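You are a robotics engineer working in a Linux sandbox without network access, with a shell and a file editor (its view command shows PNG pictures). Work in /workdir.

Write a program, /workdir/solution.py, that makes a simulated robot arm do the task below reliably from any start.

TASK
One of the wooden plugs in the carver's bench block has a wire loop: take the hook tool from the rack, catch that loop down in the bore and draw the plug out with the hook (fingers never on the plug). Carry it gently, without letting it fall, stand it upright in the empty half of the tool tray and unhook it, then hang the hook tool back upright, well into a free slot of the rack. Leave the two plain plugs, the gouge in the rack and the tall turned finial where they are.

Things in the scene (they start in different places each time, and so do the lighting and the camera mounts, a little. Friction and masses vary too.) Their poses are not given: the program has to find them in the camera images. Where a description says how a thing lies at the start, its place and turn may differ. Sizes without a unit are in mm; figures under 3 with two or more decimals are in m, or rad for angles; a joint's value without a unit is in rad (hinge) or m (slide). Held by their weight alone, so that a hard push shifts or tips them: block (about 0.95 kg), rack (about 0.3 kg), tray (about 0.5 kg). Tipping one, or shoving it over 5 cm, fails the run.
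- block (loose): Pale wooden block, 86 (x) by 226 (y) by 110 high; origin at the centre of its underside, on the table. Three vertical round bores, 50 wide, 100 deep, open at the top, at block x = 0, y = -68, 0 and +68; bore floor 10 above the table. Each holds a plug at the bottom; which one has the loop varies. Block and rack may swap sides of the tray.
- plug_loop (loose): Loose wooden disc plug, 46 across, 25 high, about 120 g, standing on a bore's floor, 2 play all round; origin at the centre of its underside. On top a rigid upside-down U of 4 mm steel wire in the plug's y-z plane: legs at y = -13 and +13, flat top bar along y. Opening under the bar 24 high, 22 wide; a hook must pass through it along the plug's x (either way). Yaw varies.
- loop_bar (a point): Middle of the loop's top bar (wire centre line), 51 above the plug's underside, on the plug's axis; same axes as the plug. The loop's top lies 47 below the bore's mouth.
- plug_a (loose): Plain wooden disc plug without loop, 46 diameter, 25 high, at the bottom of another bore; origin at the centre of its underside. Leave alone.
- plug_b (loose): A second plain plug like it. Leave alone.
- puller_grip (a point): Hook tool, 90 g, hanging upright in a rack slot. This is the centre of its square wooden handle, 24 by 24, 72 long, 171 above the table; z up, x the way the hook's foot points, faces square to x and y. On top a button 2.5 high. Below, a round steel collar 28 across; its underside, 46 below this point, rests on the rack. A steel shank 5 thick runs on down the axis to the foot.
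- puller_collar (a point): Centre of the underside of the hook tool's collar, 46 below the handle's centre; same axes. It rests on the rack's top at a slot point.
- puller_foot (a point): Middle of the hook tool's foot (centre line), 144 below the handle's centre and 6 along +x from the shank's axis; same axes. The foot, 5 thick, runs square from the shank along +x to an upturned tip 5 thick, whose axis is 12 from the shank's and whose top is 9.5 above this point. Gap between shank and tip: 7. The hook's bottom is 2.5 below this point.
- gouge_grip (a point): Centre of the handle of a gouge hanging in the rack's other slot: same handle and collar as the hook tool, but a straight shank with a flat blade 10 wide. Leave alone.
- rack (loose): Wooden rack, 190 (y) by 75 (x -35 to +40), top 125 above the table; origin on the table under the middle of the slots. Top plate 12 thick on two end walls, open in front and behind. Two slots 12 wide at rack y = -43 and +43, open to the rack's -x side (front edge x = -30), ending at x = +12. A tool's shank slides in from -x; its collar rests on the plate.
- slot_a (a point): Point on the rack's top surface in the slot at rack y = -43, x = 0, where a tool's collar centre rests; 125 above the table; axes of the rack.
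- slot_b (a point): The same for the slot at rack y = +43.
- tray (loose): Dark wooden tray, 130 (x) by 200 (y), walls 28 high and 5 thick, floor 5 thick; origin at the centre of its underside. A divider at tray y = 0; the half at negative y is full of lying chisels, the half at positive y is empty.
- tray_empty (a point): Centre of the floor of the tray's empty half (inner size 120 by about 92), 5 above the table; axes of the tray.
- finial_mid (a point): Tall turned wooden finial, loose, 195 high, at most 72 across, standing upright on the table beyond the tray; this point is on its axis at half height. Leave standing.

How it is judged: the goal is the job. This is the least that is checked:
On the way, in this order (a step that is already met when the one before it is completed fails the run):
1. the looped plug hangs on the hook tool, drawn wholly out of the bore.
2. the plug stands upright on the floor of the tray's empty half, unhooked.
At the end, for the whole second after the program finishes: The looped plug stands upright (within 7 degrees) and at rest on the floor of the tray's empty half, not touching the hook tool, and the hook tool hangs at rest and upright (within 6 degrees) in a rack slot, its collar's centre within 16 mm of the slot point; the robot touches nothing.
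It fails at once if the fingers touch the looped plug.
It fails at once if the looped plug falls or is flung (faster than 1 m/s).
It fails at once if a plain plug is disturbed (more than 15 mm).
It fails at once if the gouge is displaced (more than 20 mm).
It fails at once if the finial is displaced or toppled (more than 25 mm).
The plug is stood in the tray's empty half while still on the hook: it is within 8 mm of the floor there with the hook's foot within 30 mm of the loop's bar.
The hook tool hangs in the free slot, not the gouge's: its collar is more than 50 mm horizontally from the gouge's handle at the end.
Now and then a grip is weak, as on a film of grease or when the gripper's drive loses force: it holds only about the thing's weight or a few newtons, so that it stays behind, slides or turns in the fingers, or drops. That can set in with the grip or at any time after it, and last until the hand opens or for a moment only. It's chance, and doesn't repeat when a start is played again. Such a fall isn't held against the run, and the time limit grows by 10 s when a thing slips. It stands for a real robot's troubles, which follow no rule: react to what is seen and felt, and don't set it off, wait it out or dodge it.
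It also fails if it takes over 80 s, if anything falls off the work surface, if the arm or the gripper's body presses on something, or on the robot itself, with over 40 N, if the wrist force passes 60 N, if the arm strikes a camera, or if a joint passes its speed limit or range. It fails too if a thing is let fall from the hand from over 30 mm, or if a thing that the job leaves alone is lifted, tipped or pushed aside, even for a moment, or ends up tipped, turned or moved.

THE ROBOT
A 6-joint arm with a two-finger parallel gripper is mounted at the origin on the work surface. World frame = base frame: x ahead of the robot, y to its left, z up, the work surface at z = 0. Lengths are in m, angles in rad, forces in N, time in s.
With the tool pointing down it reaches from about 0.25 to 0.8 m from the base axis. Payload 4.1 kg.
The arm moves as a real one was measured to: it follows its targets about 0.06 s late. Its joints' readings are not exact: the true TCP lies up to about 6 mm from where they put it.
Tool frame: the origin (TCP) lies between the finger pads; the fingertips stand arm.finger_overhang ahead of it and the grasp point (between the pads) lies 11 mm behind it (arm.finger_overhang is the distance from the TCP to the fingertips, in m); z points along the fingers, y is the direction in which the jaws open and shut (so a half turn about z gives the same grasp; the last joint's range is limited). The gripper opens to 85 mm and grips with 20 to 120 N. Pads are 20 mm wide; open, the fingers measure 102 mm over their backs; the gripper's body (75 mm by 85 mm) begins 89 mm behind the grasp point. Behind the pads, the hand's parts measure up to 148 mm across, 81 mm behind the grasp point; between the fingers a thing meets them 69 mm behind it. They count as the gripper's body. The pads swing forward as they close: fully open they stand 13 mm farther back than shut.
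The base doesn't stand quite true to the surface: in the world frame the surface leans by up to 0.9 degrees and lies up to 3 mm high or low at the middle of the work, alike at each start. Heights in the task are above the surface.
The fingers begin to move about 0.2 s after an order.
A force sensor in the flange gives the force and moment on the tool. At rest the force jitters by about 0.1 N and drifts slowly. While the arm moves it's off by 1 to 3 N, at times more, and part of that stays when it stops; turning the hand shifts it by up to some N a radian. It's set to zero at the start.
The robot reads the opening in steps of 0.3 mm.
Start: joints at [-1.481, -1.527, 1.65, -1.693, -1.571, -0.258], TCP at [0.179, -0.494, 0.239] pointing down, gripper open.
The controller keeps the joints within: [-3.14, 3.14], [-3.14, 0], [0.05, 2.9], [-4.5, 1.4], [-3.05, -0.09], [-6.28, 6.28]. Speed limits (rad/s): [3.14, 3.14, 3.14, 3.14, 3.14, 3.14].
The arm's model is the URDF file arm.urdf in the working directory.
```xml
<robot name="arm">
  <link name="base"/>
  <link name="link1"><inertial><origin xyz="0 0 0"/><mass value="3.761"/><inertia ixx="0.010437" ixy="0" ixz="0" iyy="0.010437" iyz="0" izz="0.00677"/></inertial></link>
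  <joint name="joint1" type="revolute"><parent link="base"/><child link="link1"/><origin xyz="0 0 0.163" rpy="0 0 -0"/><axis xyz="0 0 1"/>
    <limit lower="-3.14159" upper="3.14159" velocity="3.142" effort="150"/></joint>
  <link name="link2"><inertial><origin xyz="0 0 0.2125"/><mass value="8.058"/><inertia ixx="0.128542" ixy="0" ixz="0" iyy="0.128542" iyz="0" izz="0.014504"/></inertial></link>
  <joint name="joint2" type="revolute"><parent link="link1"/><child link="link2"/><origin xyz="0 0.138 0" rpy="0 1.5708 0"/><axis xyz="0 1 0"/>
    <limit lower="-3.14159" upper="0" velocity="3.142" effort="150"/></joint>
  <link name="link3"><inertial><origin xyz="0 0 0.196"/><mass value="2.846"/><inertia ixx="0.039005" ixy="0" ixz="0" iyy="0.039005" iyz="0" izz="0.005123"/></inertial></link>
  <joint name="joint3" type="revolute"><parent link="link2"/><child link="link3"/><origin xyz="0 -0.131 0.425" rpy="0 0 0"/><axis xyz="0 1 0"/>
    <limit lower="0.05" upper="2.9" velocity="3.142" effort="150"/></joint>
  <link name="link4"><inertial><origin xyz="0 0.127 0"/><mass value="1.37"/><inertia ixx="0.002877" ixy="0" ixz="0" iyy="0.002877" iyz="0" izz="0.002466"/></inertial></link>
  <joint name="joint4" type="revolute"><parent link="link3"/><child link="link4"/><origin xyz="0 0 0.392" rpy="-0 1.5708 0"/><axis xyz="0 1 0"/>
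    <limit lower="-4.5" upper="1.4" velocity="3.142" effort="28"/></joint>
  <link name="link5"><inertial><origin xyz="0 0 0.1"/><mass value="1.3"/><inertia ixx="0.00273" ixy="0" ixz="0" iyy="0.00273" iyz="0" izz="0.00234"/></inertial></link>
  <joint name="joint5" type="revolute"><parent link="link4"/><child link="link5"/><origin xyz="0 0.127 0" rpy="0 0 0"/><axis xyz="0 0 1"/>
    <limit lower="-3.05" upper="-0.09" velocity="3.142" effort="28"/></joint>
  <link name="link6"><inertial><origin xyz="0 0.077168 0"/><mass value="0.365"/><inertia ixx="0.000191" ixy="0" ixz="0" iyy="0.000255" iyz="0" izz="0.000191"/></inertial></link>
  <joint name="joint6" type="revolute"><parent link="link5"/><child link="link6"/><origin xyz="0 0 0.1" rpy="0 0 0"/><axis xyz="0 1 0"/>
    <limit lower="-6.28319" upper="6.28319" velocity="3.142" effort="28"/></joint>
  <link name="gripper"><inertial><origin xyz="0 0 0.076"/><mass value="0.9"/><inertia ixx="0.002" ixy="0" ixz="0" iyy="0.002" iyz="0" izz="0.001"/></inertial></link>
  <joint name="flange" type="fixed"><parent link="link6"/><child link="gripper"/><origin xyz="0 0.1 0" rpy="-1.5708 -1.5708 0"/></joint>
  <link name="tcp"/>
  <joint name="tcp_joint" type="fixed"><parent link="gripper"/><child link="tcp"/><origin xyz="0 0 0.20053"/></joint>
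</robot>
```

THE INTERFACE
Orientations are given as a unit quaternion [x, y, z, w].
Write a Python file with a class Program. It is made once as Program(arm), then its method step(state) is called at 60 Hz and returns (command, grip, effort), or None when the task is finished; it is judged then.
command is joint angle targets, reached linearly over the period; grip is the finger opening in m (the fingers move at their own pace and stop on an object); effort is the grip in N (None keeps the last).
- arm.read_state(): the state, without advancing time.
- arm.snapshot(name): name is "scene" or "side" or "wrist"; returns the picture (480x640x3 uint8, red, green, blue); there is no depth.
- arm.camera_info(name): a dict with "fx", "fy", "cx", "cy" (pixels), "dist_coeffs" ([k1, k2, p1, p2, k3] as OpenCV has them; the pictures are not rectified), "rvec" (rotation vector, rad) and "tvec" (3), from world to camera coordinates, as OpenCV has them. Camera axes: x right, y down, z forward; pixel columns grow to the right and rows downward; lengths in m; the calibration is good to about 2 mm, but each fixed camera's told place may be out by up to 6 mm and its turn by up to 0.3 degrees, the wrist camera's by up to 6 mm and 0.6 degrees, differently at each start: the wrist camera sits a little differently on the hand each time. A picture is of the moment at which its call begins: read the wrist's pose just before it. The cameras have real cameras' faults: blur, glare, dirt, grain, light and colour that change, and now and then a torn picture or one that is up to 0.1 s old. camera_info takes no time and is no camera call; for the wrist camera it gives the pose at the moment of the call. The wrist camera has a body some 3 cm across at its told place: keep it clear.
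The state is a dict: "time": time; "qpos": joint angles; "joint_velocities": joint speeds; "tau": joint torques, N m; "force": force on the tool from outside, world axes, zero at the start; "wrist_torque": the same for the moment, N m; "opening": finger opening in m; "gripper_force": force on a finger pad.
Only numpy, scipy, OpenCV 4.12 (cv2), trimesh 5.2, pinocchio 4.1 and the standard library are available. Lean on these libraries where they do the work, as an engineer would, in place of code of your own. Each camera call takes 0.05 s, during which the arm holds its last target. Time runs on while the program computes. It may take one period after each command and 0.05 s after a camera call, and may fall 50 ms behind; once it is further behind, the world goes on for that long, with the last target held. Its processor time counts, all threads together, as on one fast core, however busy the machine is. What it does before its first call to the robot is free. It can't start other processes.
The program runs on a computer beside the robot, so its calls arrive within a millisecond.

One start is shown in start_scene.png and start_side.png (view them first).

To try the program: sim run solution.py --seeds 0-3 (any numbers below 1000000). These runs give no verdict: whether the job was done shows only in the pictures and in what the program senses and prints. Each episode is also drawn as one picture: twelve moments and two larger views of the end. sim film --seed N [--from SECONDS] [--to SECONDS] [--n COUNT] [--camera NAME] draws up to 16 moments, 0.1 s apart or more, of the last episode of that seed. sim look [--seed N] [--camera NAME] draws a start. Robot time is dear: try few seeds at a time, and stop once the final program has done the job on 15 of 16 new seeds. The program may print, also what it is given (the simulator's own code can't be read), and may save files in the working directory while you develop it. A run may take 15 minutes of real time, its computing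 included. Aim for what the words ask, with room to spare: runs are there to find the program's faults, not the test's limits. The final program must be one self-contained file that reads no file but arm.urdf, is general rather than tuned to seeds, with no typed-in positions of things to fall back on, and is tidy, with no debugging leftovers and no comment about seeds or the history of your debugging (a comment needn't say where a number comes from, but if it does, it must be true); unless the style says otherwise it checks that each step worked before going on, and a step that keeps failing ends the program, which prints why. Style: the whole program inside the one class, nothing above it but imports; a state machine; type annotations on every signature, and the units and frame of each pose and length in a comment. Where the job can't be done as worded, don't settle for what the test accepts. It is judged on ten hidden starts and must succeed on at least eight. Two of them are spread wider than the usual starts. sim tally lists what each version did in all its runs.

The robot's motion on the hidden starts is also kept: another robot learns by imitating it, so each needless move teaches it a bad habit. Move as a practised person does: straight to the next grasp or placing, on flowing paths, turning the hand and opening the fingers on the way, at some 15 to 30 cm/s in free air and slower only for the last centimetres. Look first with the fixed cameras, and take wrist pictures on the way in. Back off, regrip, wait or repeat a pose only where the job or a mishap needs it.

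View /workdir/start_scene.png

View /workdir/start_side.png

```bash
cd /workdir; ls -la; sim --help; sim run --help; sim look --help; sim film --help; nproc; python3 -V; python3 -c "import matplotlib; print(matplotlib.__version__)"
```

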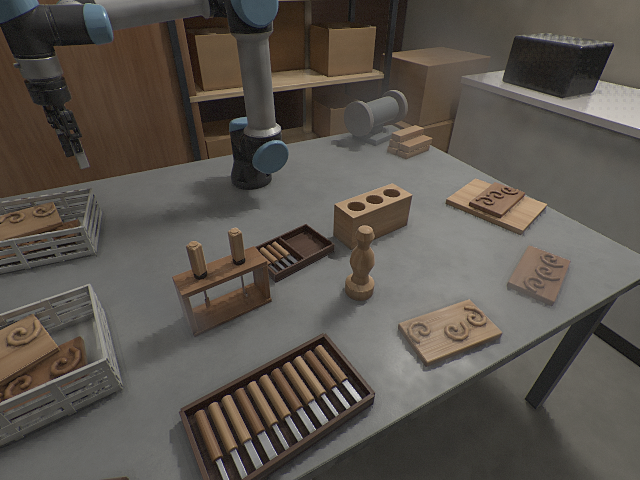

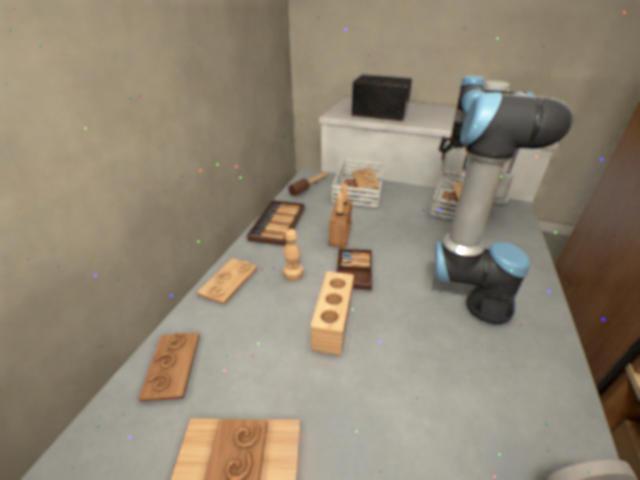

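```text
total 808
drwxr-xr-x  3 agent agent   4096 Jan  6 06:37 .
drwxr-xr-x 23 root  root    4096 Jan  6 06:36 ..
-rw-r--r--  1 agent agent   2854 Jan  1  1970 arm.urdf
drwxr-xr-x  2 agent agent   4096 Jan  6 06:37 pics
-rw-r--r--  1 agent agent 480033 Jan  1  1970 start_scene.png
-rw-r--r--  1 agent agent 324449 Jan  1  1970 start_side.png
usage: sim [-h] {run,look,film,tally} ...

positional arguments:
  {run,look,film,tally}

options:
  -h, --help            show this help message and exit
usage: sim run [-h] [--seeds SEEDS] [--film] program

positional arguments:
  program

options:
  -h, --help     show this help message and exit
  --seeds SEEDS
  --film
usage: sim look [-h] [--seed SEED] [--camera CAMERA]

options:
  -h, --help       show this help message and exit
  --seed SEED
  --camera CAMERA
usage: sim film [-h] [--seed SEED] [--from START] [--to STOP] [--n N]
                [--camera CAMERA]

options:
  -h, --help       show this help message and exit
  --seed SEED
  --from START
  --to STOP
  --n N
  --camera CAMERA
4
Python 3.13.15
Traceback (most recent call last):
  File "<string>", line 1, in <module>
    import matplotlib; print(matplotlib.__version__)
    ^^^^^^^^^^^^^^^^^
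ModuleNotFoundError: No module named 'matplotlib'
```

```bash
cd /workdir; cat arm.urdf | head -5; ls pics; for s in 1 2 3; do sim look --seed $s; done; sim look --seed 1 --camera wrist; ls pics; sim tally
```

```text
<robot name="arm">
  <link name="base"/>
  <link name="link1"><inertial><origin xyz="0 0 0"/><mass value="3.761"/><inertia ixx="0.010437" ixy="0" ixz="0" iyy="0.010437" iyz="0" izz="0.00677"/></inertial></link>
  <joint name="joint1" type="revolute"><parent link="base"/><child link="link1"/><origin xyz="0 0 0.163" rpy="0 0 -0"/><axis xyz="0 0 1"/>
    <limit lower="-3.14159" upper="3.14159" velocity="3.142" effort="150"/></joint>
picture: /workdir/pics/look_1.png
picture: /workdir/pics/look_2.png
picture: /workdir/pics/look_3.png
picture: /workdir/pics/look_4.png
look_1.png
look_2.png
look_3.png
look_4.png
no runs yet
```

View /workdir/pics/look_1.png

View /workdir/pics/look_2.png

View /workdir/pics/look_3.png

View /workdir/pics/look_4.png

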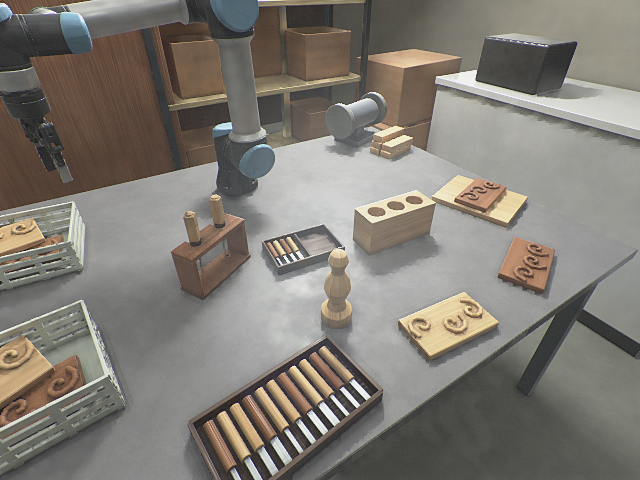

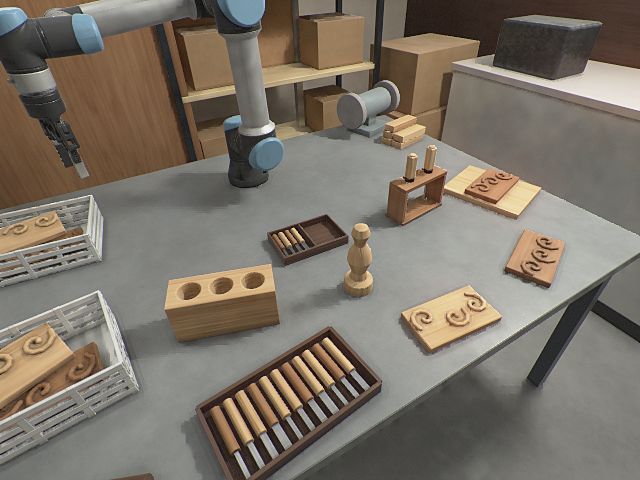

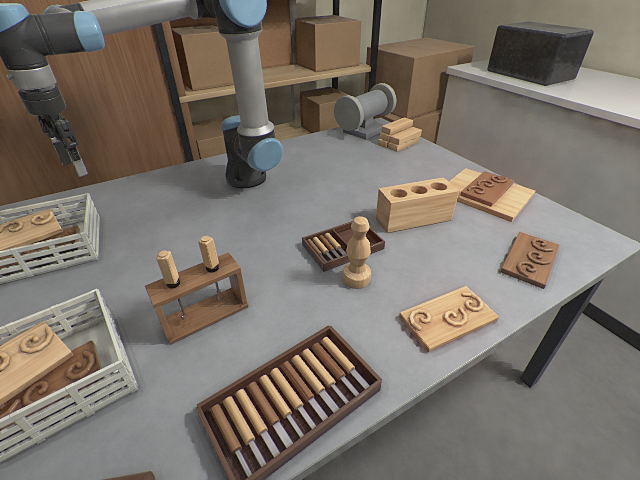

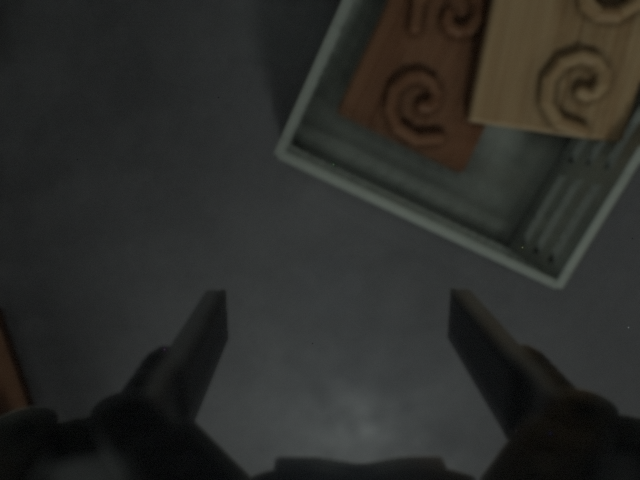

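```bash
cd /workdir; mkdir -p data; cat > probe0.py <<'E'
import numpy as np, cv2, pickle, time, os
class Program:
    def __init__(s, arm):
        s.arm=arm
        print([a for a in dir(arm) if not a.startswith('_')], arm.finger_overhang)
    def step(s, st):
        out={'state':st,'pics':[]}
        for n in ['scene','side','wrist']*3:
            i=s.arm.camera_info(n); im=s.arm.snapshot(n)
            out['pics'].append((n,i,im))
        for n,i,_ in out['pics'][:3]: print(n,i)
        print(st)
        k=len([f for f in os.listdir('data') if f.startswith('p0_')])
        pickle.dump(out,open('data/p0_%d.pkl'%time.time_ns(),'wb'))
        return None
E
time sim run probe0.py --seeds 0-1; ls data pics; sim tally
```

```text
seed 0: ran (1.75 s)
  peaks (forces smoothed over 0.04 s; joint_speed as a share of its limit): {'wrist_N': 0.02, 'joint_speed': 0.0}
  printed:
    ['Unreachable', 'camera_info', 'finger_overhang', 'read_state', 'snapshot'] 0.008
    scene {'fx': 366.35, 'fy': 366.46, 'cx': 321.98, 'cy': 233.03, 'dist_coeffs': array([-0.0326 ,  0.03686, -0.00016, -0.00024, -0.01284]), 'rvec': array([ 1.99498277,  1.13667704, -0.54380558]), 'tvec': array([-0.29466543, -0.20315761,  1.37239453])}
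    side {'fx': 335.14285714285717, 'fy': 335.14285714285717, 'cx': 330.92857142857144, 'cy': 247.21428571428572, 'dist_coeffs': array([-0.0305,  0.    ,  0.    ,  0.    ,  0.    ]), 'rvec': array([ 0.45008047, -2.64434324,  1.33735874]), 'tvec': array([0.53578859, 0.20859126, 1.0654384 ])}
    wrist {'fx': 487.55333333333334, 'fy': 487.55333333333334, 'cx': 318.1933333333333, 'cy': 235.60666666666668, 'dist_coeffs': array([0., 0., 0., 0., 0.]), 'rvec': array([-0.53188823,  3.03280586,  0.36374539]), 'tvec': array([0.01131973, 0.48010444, 0.54911049])}
    {'time': 0.0, 'qpos': array([-1.4811  , -1.527096,  1.649604, -1.6932  , -1.5708  , -0.258108]), 'joint_velocities': array([ 2.49359473e-04, -3.01459277e-04, -7.27145263e-04, -5.67234782e-05,
           -8.69854407e-05,  1.06237869e-04]), 'tau': array([-1.71973455e-01, -2.48743895e+01, -2.29699881e+01, -2.54537935e+00,
           -2.97991310e-02,  9.84649562e-03]), 'force': array([0., 0., 0.]), 'wrist_torque': array([-3.96793458e-05, -5.58301072e-04,  3.37722125e-04]), 'gripper_force': 0.0, 'opening': 0.08527299999999999}
seed 1: ran (1.75 s)
  peaks (forces smoothed over 0.04 s; joint_speed as a share of its limit): {'wrist_N': 0.02, 'joint_speed': 0.0}
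  printed:
    ['Unreachable', 'camera_info', 'finger_overhang', 'read_state', 'snapshot'] 0.008
    scene {'fx': 366.35, 'fy': 366.46, 'cx': 321.98, 'cy': 233.03, 'dist_coeffs': array([-0.0326 ,  0.03686, -0.00016, -0.00024, -0.01284]), 'rvec': array([ 1.9727433 ,  1.08864581, -0.54322808]), 'tvec': array([-0.31331637, -0.18338677,  1.36271108])}
    side {'fx': 335.14285714285717, 'fy': 335.14285714285717, 'cx': 330.92857142857144, 'cy': 247.21428571428572, 'dist_coeffs': array([-0.0305,  0.    ,  0.    ,  0.    ,  0.    ]), 'rvec': array([ 0.38873521, -2.64637467,  1.31739981]), 'tvec': array([0.54477524, 0.180996  , 1.0892    ])}
    wrist {'fx': 487.55333333333334, 'fy': 487.55333333333334, 'cx': 318.1933333333333, 'cy': 235.60666666666668, 'dist_coeffs': array([0., 0., 0., 0., 0.]), 'rvec': array([-0.53188823,  3.03280586,  0.36374539]), 'tvec': array([0.01131778, 0.48010477, 0.5491084 ])}
    {'time': 0.0, 'qpos': array([-1.4811  , -1.527096,  1.649604, -1.6932  , -1.5708  , -0.258096]), 'joint_velocities': array([-1.59932286e-04, -1.29371317e-05, -6.39850386e-04,  1.64974252e-04,
            1.05194577e-03,  6.22670077e-04]), 'tau': array([-1.66656320e-01, -2.49065422e+01, -2.29578525e+01, -2.54173802e+00,
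           -2.70419330e-03,  2.28720227e-02]), 'force': array([0., 0., 0.]), 'wrist_torque': array([0.00647103, 0.00431377, 0.00243835]), 'gripper_force': 0.0, 'opening': 0.08527299999999999}
2 run
data:
p0_1799217486638290131.pkl
p0_1799217488903038918.pkl

pics:
look_1.png
look_2.png
look_3.png
look_4.png
version 1, probe0.py: 2 runs, on seeds 0-1; peak wrist force 0 N, highest fall 0 mm, largest shift of a thing to be left alone 0 mm
The program as it stands hasn't run.

real	0m13.616s
user	0m0.039s
sys	0m0.011s
```

```bash
cd /workdir; cat > common.py <<'E'
import numpy as np, cv2, pickle, glob, pinocchio as pin
from scipy.spatial.transform import Rotation as Rot
np.set_printoptions(precision=4, suppress=True, linewidth=150)
model=pin.buildModelFromUrdf('/workdir/arm.urdf'); data=model.createData(); fid=model.getFrameId('tcp')
def fk(q):
    pin.framesForwardKinematics(model,data,np.asarray(q,float)); return data.oMf[fid].homogeneous.copy()
def camT(i):
    R=cv2.Rodrigues(np.asarray(i['rvec'],float))[0]; T=np.eye(4); T[:3,:3]=R.T; T[:3,3]=-R.T@i['tvec']; return T
E
cat > a.py <<'E'
from common import *
for k,f in enumerate(sorted(glob.glob('data/p0_*'))):
    d=pickle.load(open(f,'rb'))
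    T=fk(d['state']['qpos']); print(T)
    for n,i,im in d['pics'][:3]:
        print(n); print(camT(i))
    print(np.linalg.inv(T)@camT(d['pics'][2][1]))
    ims=[p[2] for p in d['pics']]
    cv2.imwrite(f'pics/t{k}.png',np.vstack([np.hstack(ims[:3]),np.hstack(ims[3:6])])[:,:,::-1])
d=pickle.load(open(sorted(glob.glob('data/p0_*'))[0],'rb'))
cv2.imwrite('pics/z.png',cv2.resize(d['pics'][0][2][150:360,150:450,::-1],None,fx=4,fy=4,interpolation=cv2.INTER_CUBIC))
E
python3 a.py
```

View /workdir/pics/t0.png

View /workdir/pics/z.png

```text
[[ 0.3408 -0.9401 -0.      0.1789]
 [-0.9401 -0.3408  0.0001 -0.4936]
 [-0.0001 -0.     -1.      0.2391]
 [ 0.      0.      0.      1.    ]]
scene
[[ 0.5372  0.4994 -0.6797  1.1861]
 [ 0.8434 -0.3089  0.4397 -0.3915]
 [ 0.0096 -0.8094 -0.5872  0.6547]
 [ 0.      0.      0.      1.    ]]
side
[[-0.9534 -0.1596  0.2559  0.2696]
 [-0.3003  0.5783 -0.7586  0.8852]
 [-0.0269 -0.8001 -0.5993  0.8122]
 [ 0.      0.      0.      1.    ]]
wrist
[[-0.9403 -0.3306 -0.0804  0.2135]
 [-0.3403  0.9137  0.2224 -0.5569]
 [-0.0001  0.2365 -0.9716  0.42  ]
 [ 0.      0.      0.      1.    ]]
[[-0.0006 -0.9717 -0.2364  0.0713]
 [ 1.     -0.0006 -0.0002 -0.011 ]
 [ 0.     -0.2364  0.9717 -0.1809]
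 [ 0.      0.      0.      1.    ]]
[[ 0.3408 -0.9401 -0.      0.1789]
 [-0.9401 -0.3408  0.0001 -0.4936]
 [-0.0001 -0.     -1.      0.2391]
 [ 0.      0.      0.      1.    ]]
scene
[[ 0.5125  0.5339 -0.6726  1.1825]
 [ 0.8587 -0.3128  0.406  -0.3677]
 [ 0.0064 -0.7856 -0.6187  0.6914]
 [ 0.      0.      0.      1.    ]]
side
[[-0.9447 -0.1994  0.2602  0.2706]
 [-0.3278  0.559  -0.7616  0.8705]
 [ 0.0064 -0.8048 -0.5935  0.7968]
 [ 0.      0.      0.      1.    ]]
wrist
[[-0.9403 -0.3306 -0.0804  0.2135]
 [-0.3403  0.9137  0.2224 -0.5569]
 [-0.0001  0.2365 -0.9716  0.42  ]
 [ 0.      0.      0.      1.    ]]
[[-0.0006 -0.9717 -0.2364  0.0713]
 [ 1.     -0.0006 -0.0002 -0.011 ]
 [ 0.     -0.2364  0.9717 -0.1809]
 [ 0.      0.      0.      1.    ]]
```

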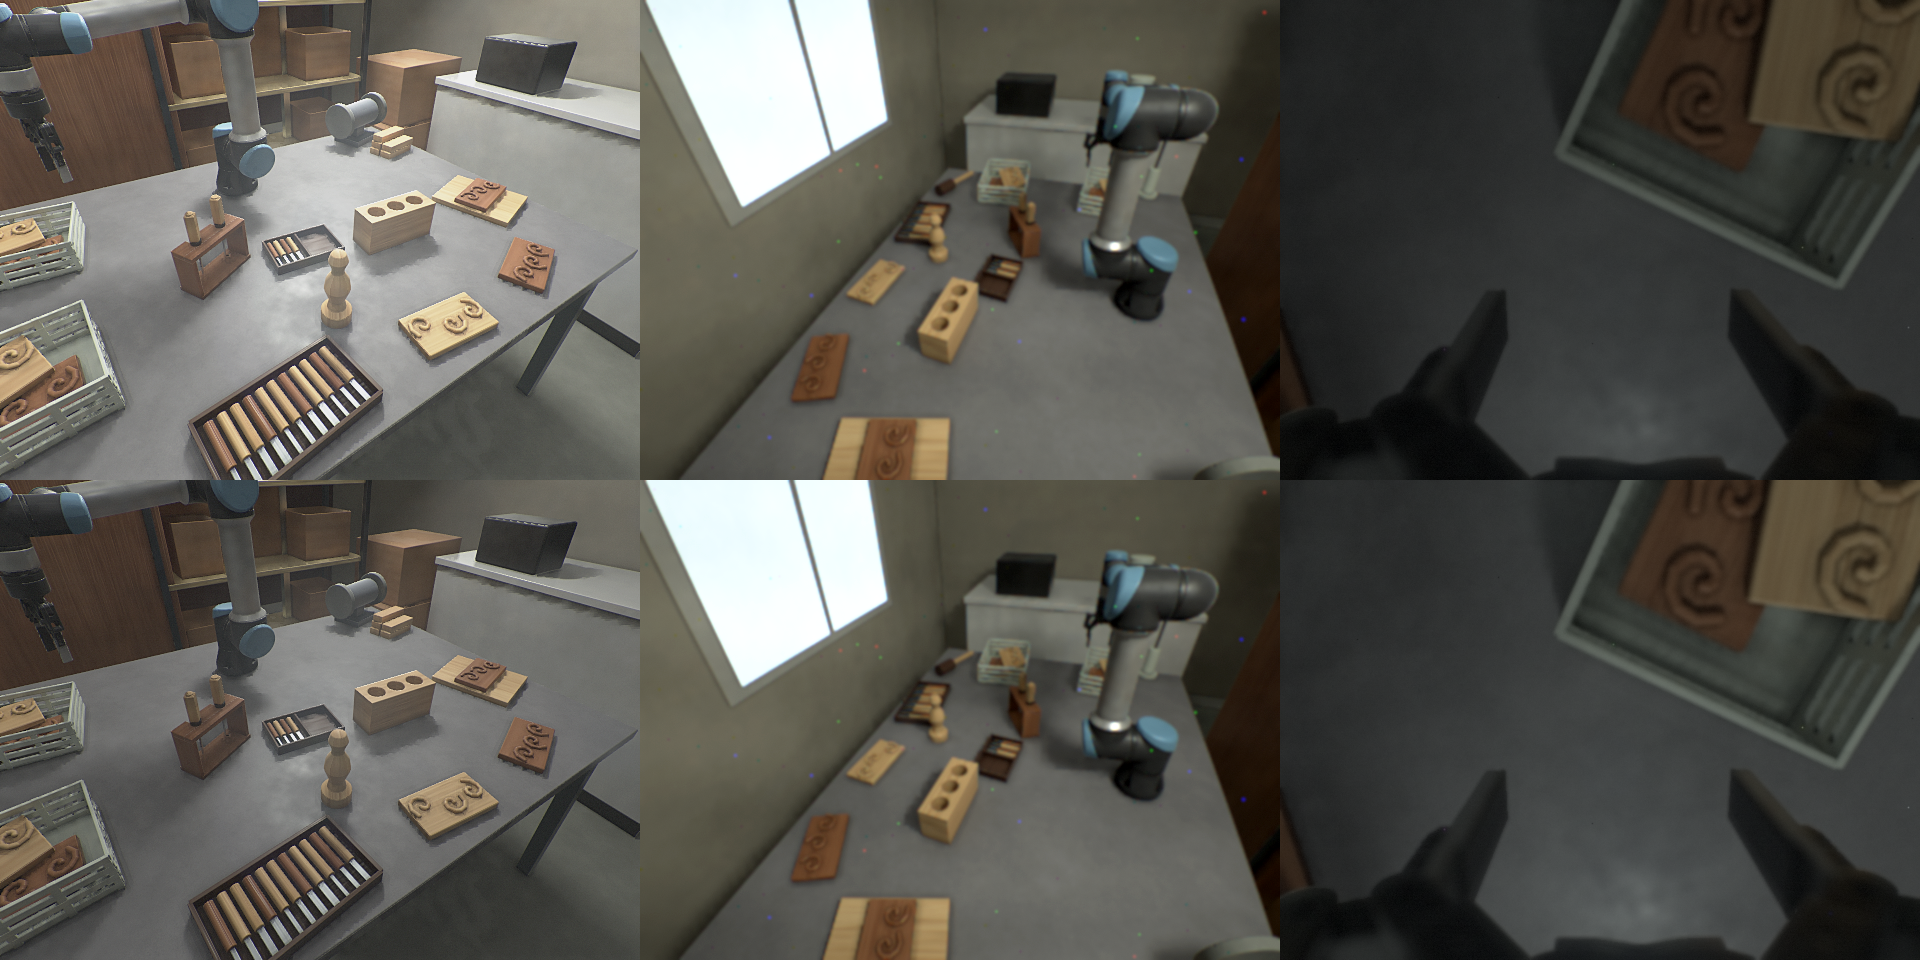

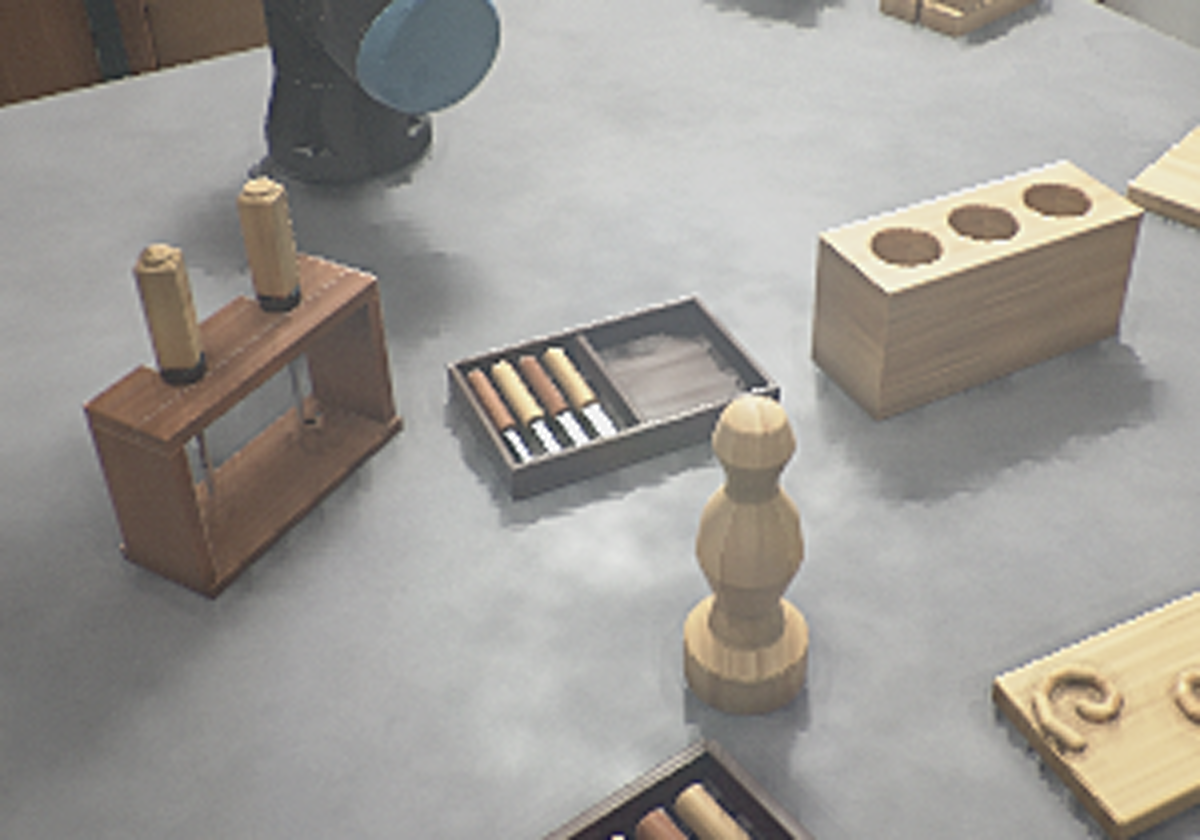

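```bash
cd /workdir; mkdir -p looks; time (for s in $(seq 4 19); do p=$(sim look --seed $s | awk '{print $2}'); mv $p looks/scene_$s.png; done); cat > a.py <<'E'
from common import *
ims=[cv2.resize(cv2.imread(f'looks/scene_{s}.png')[120:370,110:500],None,fx=1.25,fy=1.25,interpolation=cv2.INTER_CUBIC) for s in range(4,20)]
cv2.imwrite('pics/z.png',np.vstack([np.hstack(ims[i*4:i*4+4]) for i in range(4)]))
E
python3 a.py
```

View /workdir/pics/z.png

```text

real	1m20.070s
user	0m0.855s
sys	0m0.207s
```

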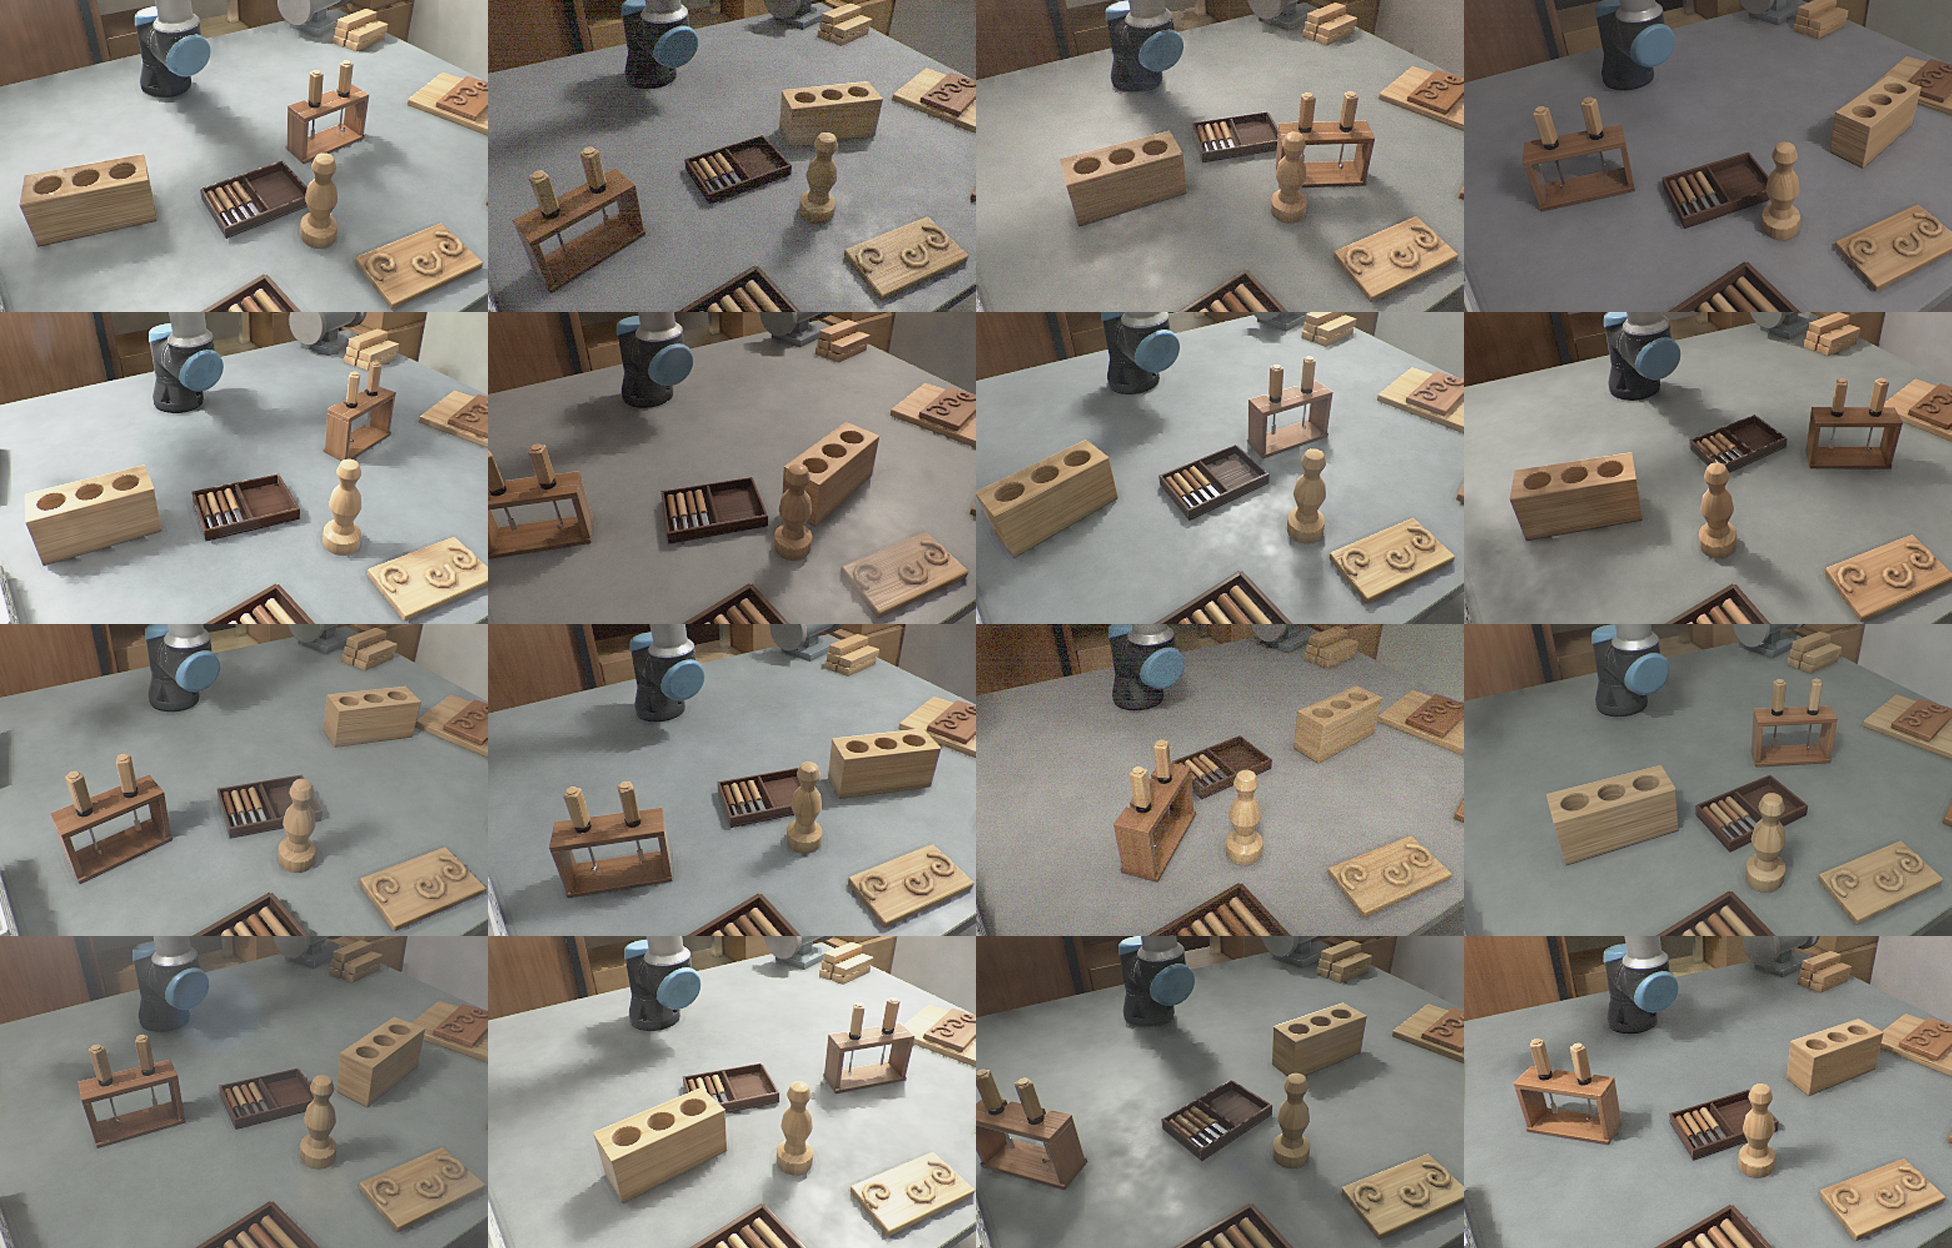

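```bash
cd /workdir; cat > probe0.py <<'E'
import numpy as np, cv2, pickle, time, os
class Program:
    def __init__(s, arm):
        s.arm=arm
    def step(s, st):
        out={'state':st,'pics':[]}
        for n in ['scene','side','wrist','scene','side']:
            i=s.arm.camera_info(n); im=s.arm.snapshot(n)
            out['pics'].append((n,i,im))
        f='data/tmp_%d.pkl'%time.time_ns(); print('FILE',f)
        pickle.dump(out,open(f,'wb'))
        return None
E
cat > run.sh <<'E'
#!/bin/bash
# usage: run.sh prog seeds tag
sim run $1 --seeds $2 > last.log 2>&1
python3 - "$3" <<'P'
import re,sys,os
seed=None
for l in open('last.log'):
    m=re.match(r'seed (\d+):',l)
    if m: seed=m.group(1)
    m=re.search(r'FILE (\S+)',l)
    if m and os.path.exists(m.group(1)): os.rename(m.group(1),f'data/{sys.argv[1]}_{seed}.pkl')
    else: print(l,end='')
P
E
chmod +x run.sh; set -- data/p0_*; mv $1 data/s_1.pkl; mv $2 data/s_0.pkl; ./run.sh probe0.py 5-9 s | grep seed; ./run.sh probe0.py 14-18 s | grep seed; ls data
```

```text
seed 5: ran (1.55 s)
seed 6: ran (1.55 s)
seed 7: ran (1.55 s)
seed 8: ran (1.55 s)
seed 9: ran (1.55 s)
seed 14: ran (1.55 s)
seed 15: ran (1.55 s)
seed 16: ran (1.55 s)
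seed 17: ran (1.55 s)
seed 18: ran (1.55 s)
s_0.pkl
s_1.pkl
s_14.pkl
s_15.pkl
s_16.pkl
s_17.pkl
s_18.pkl
s_5.pkl
s_6.pkl
s_7.pkl
s_8.pkl
s_9.pkl
```

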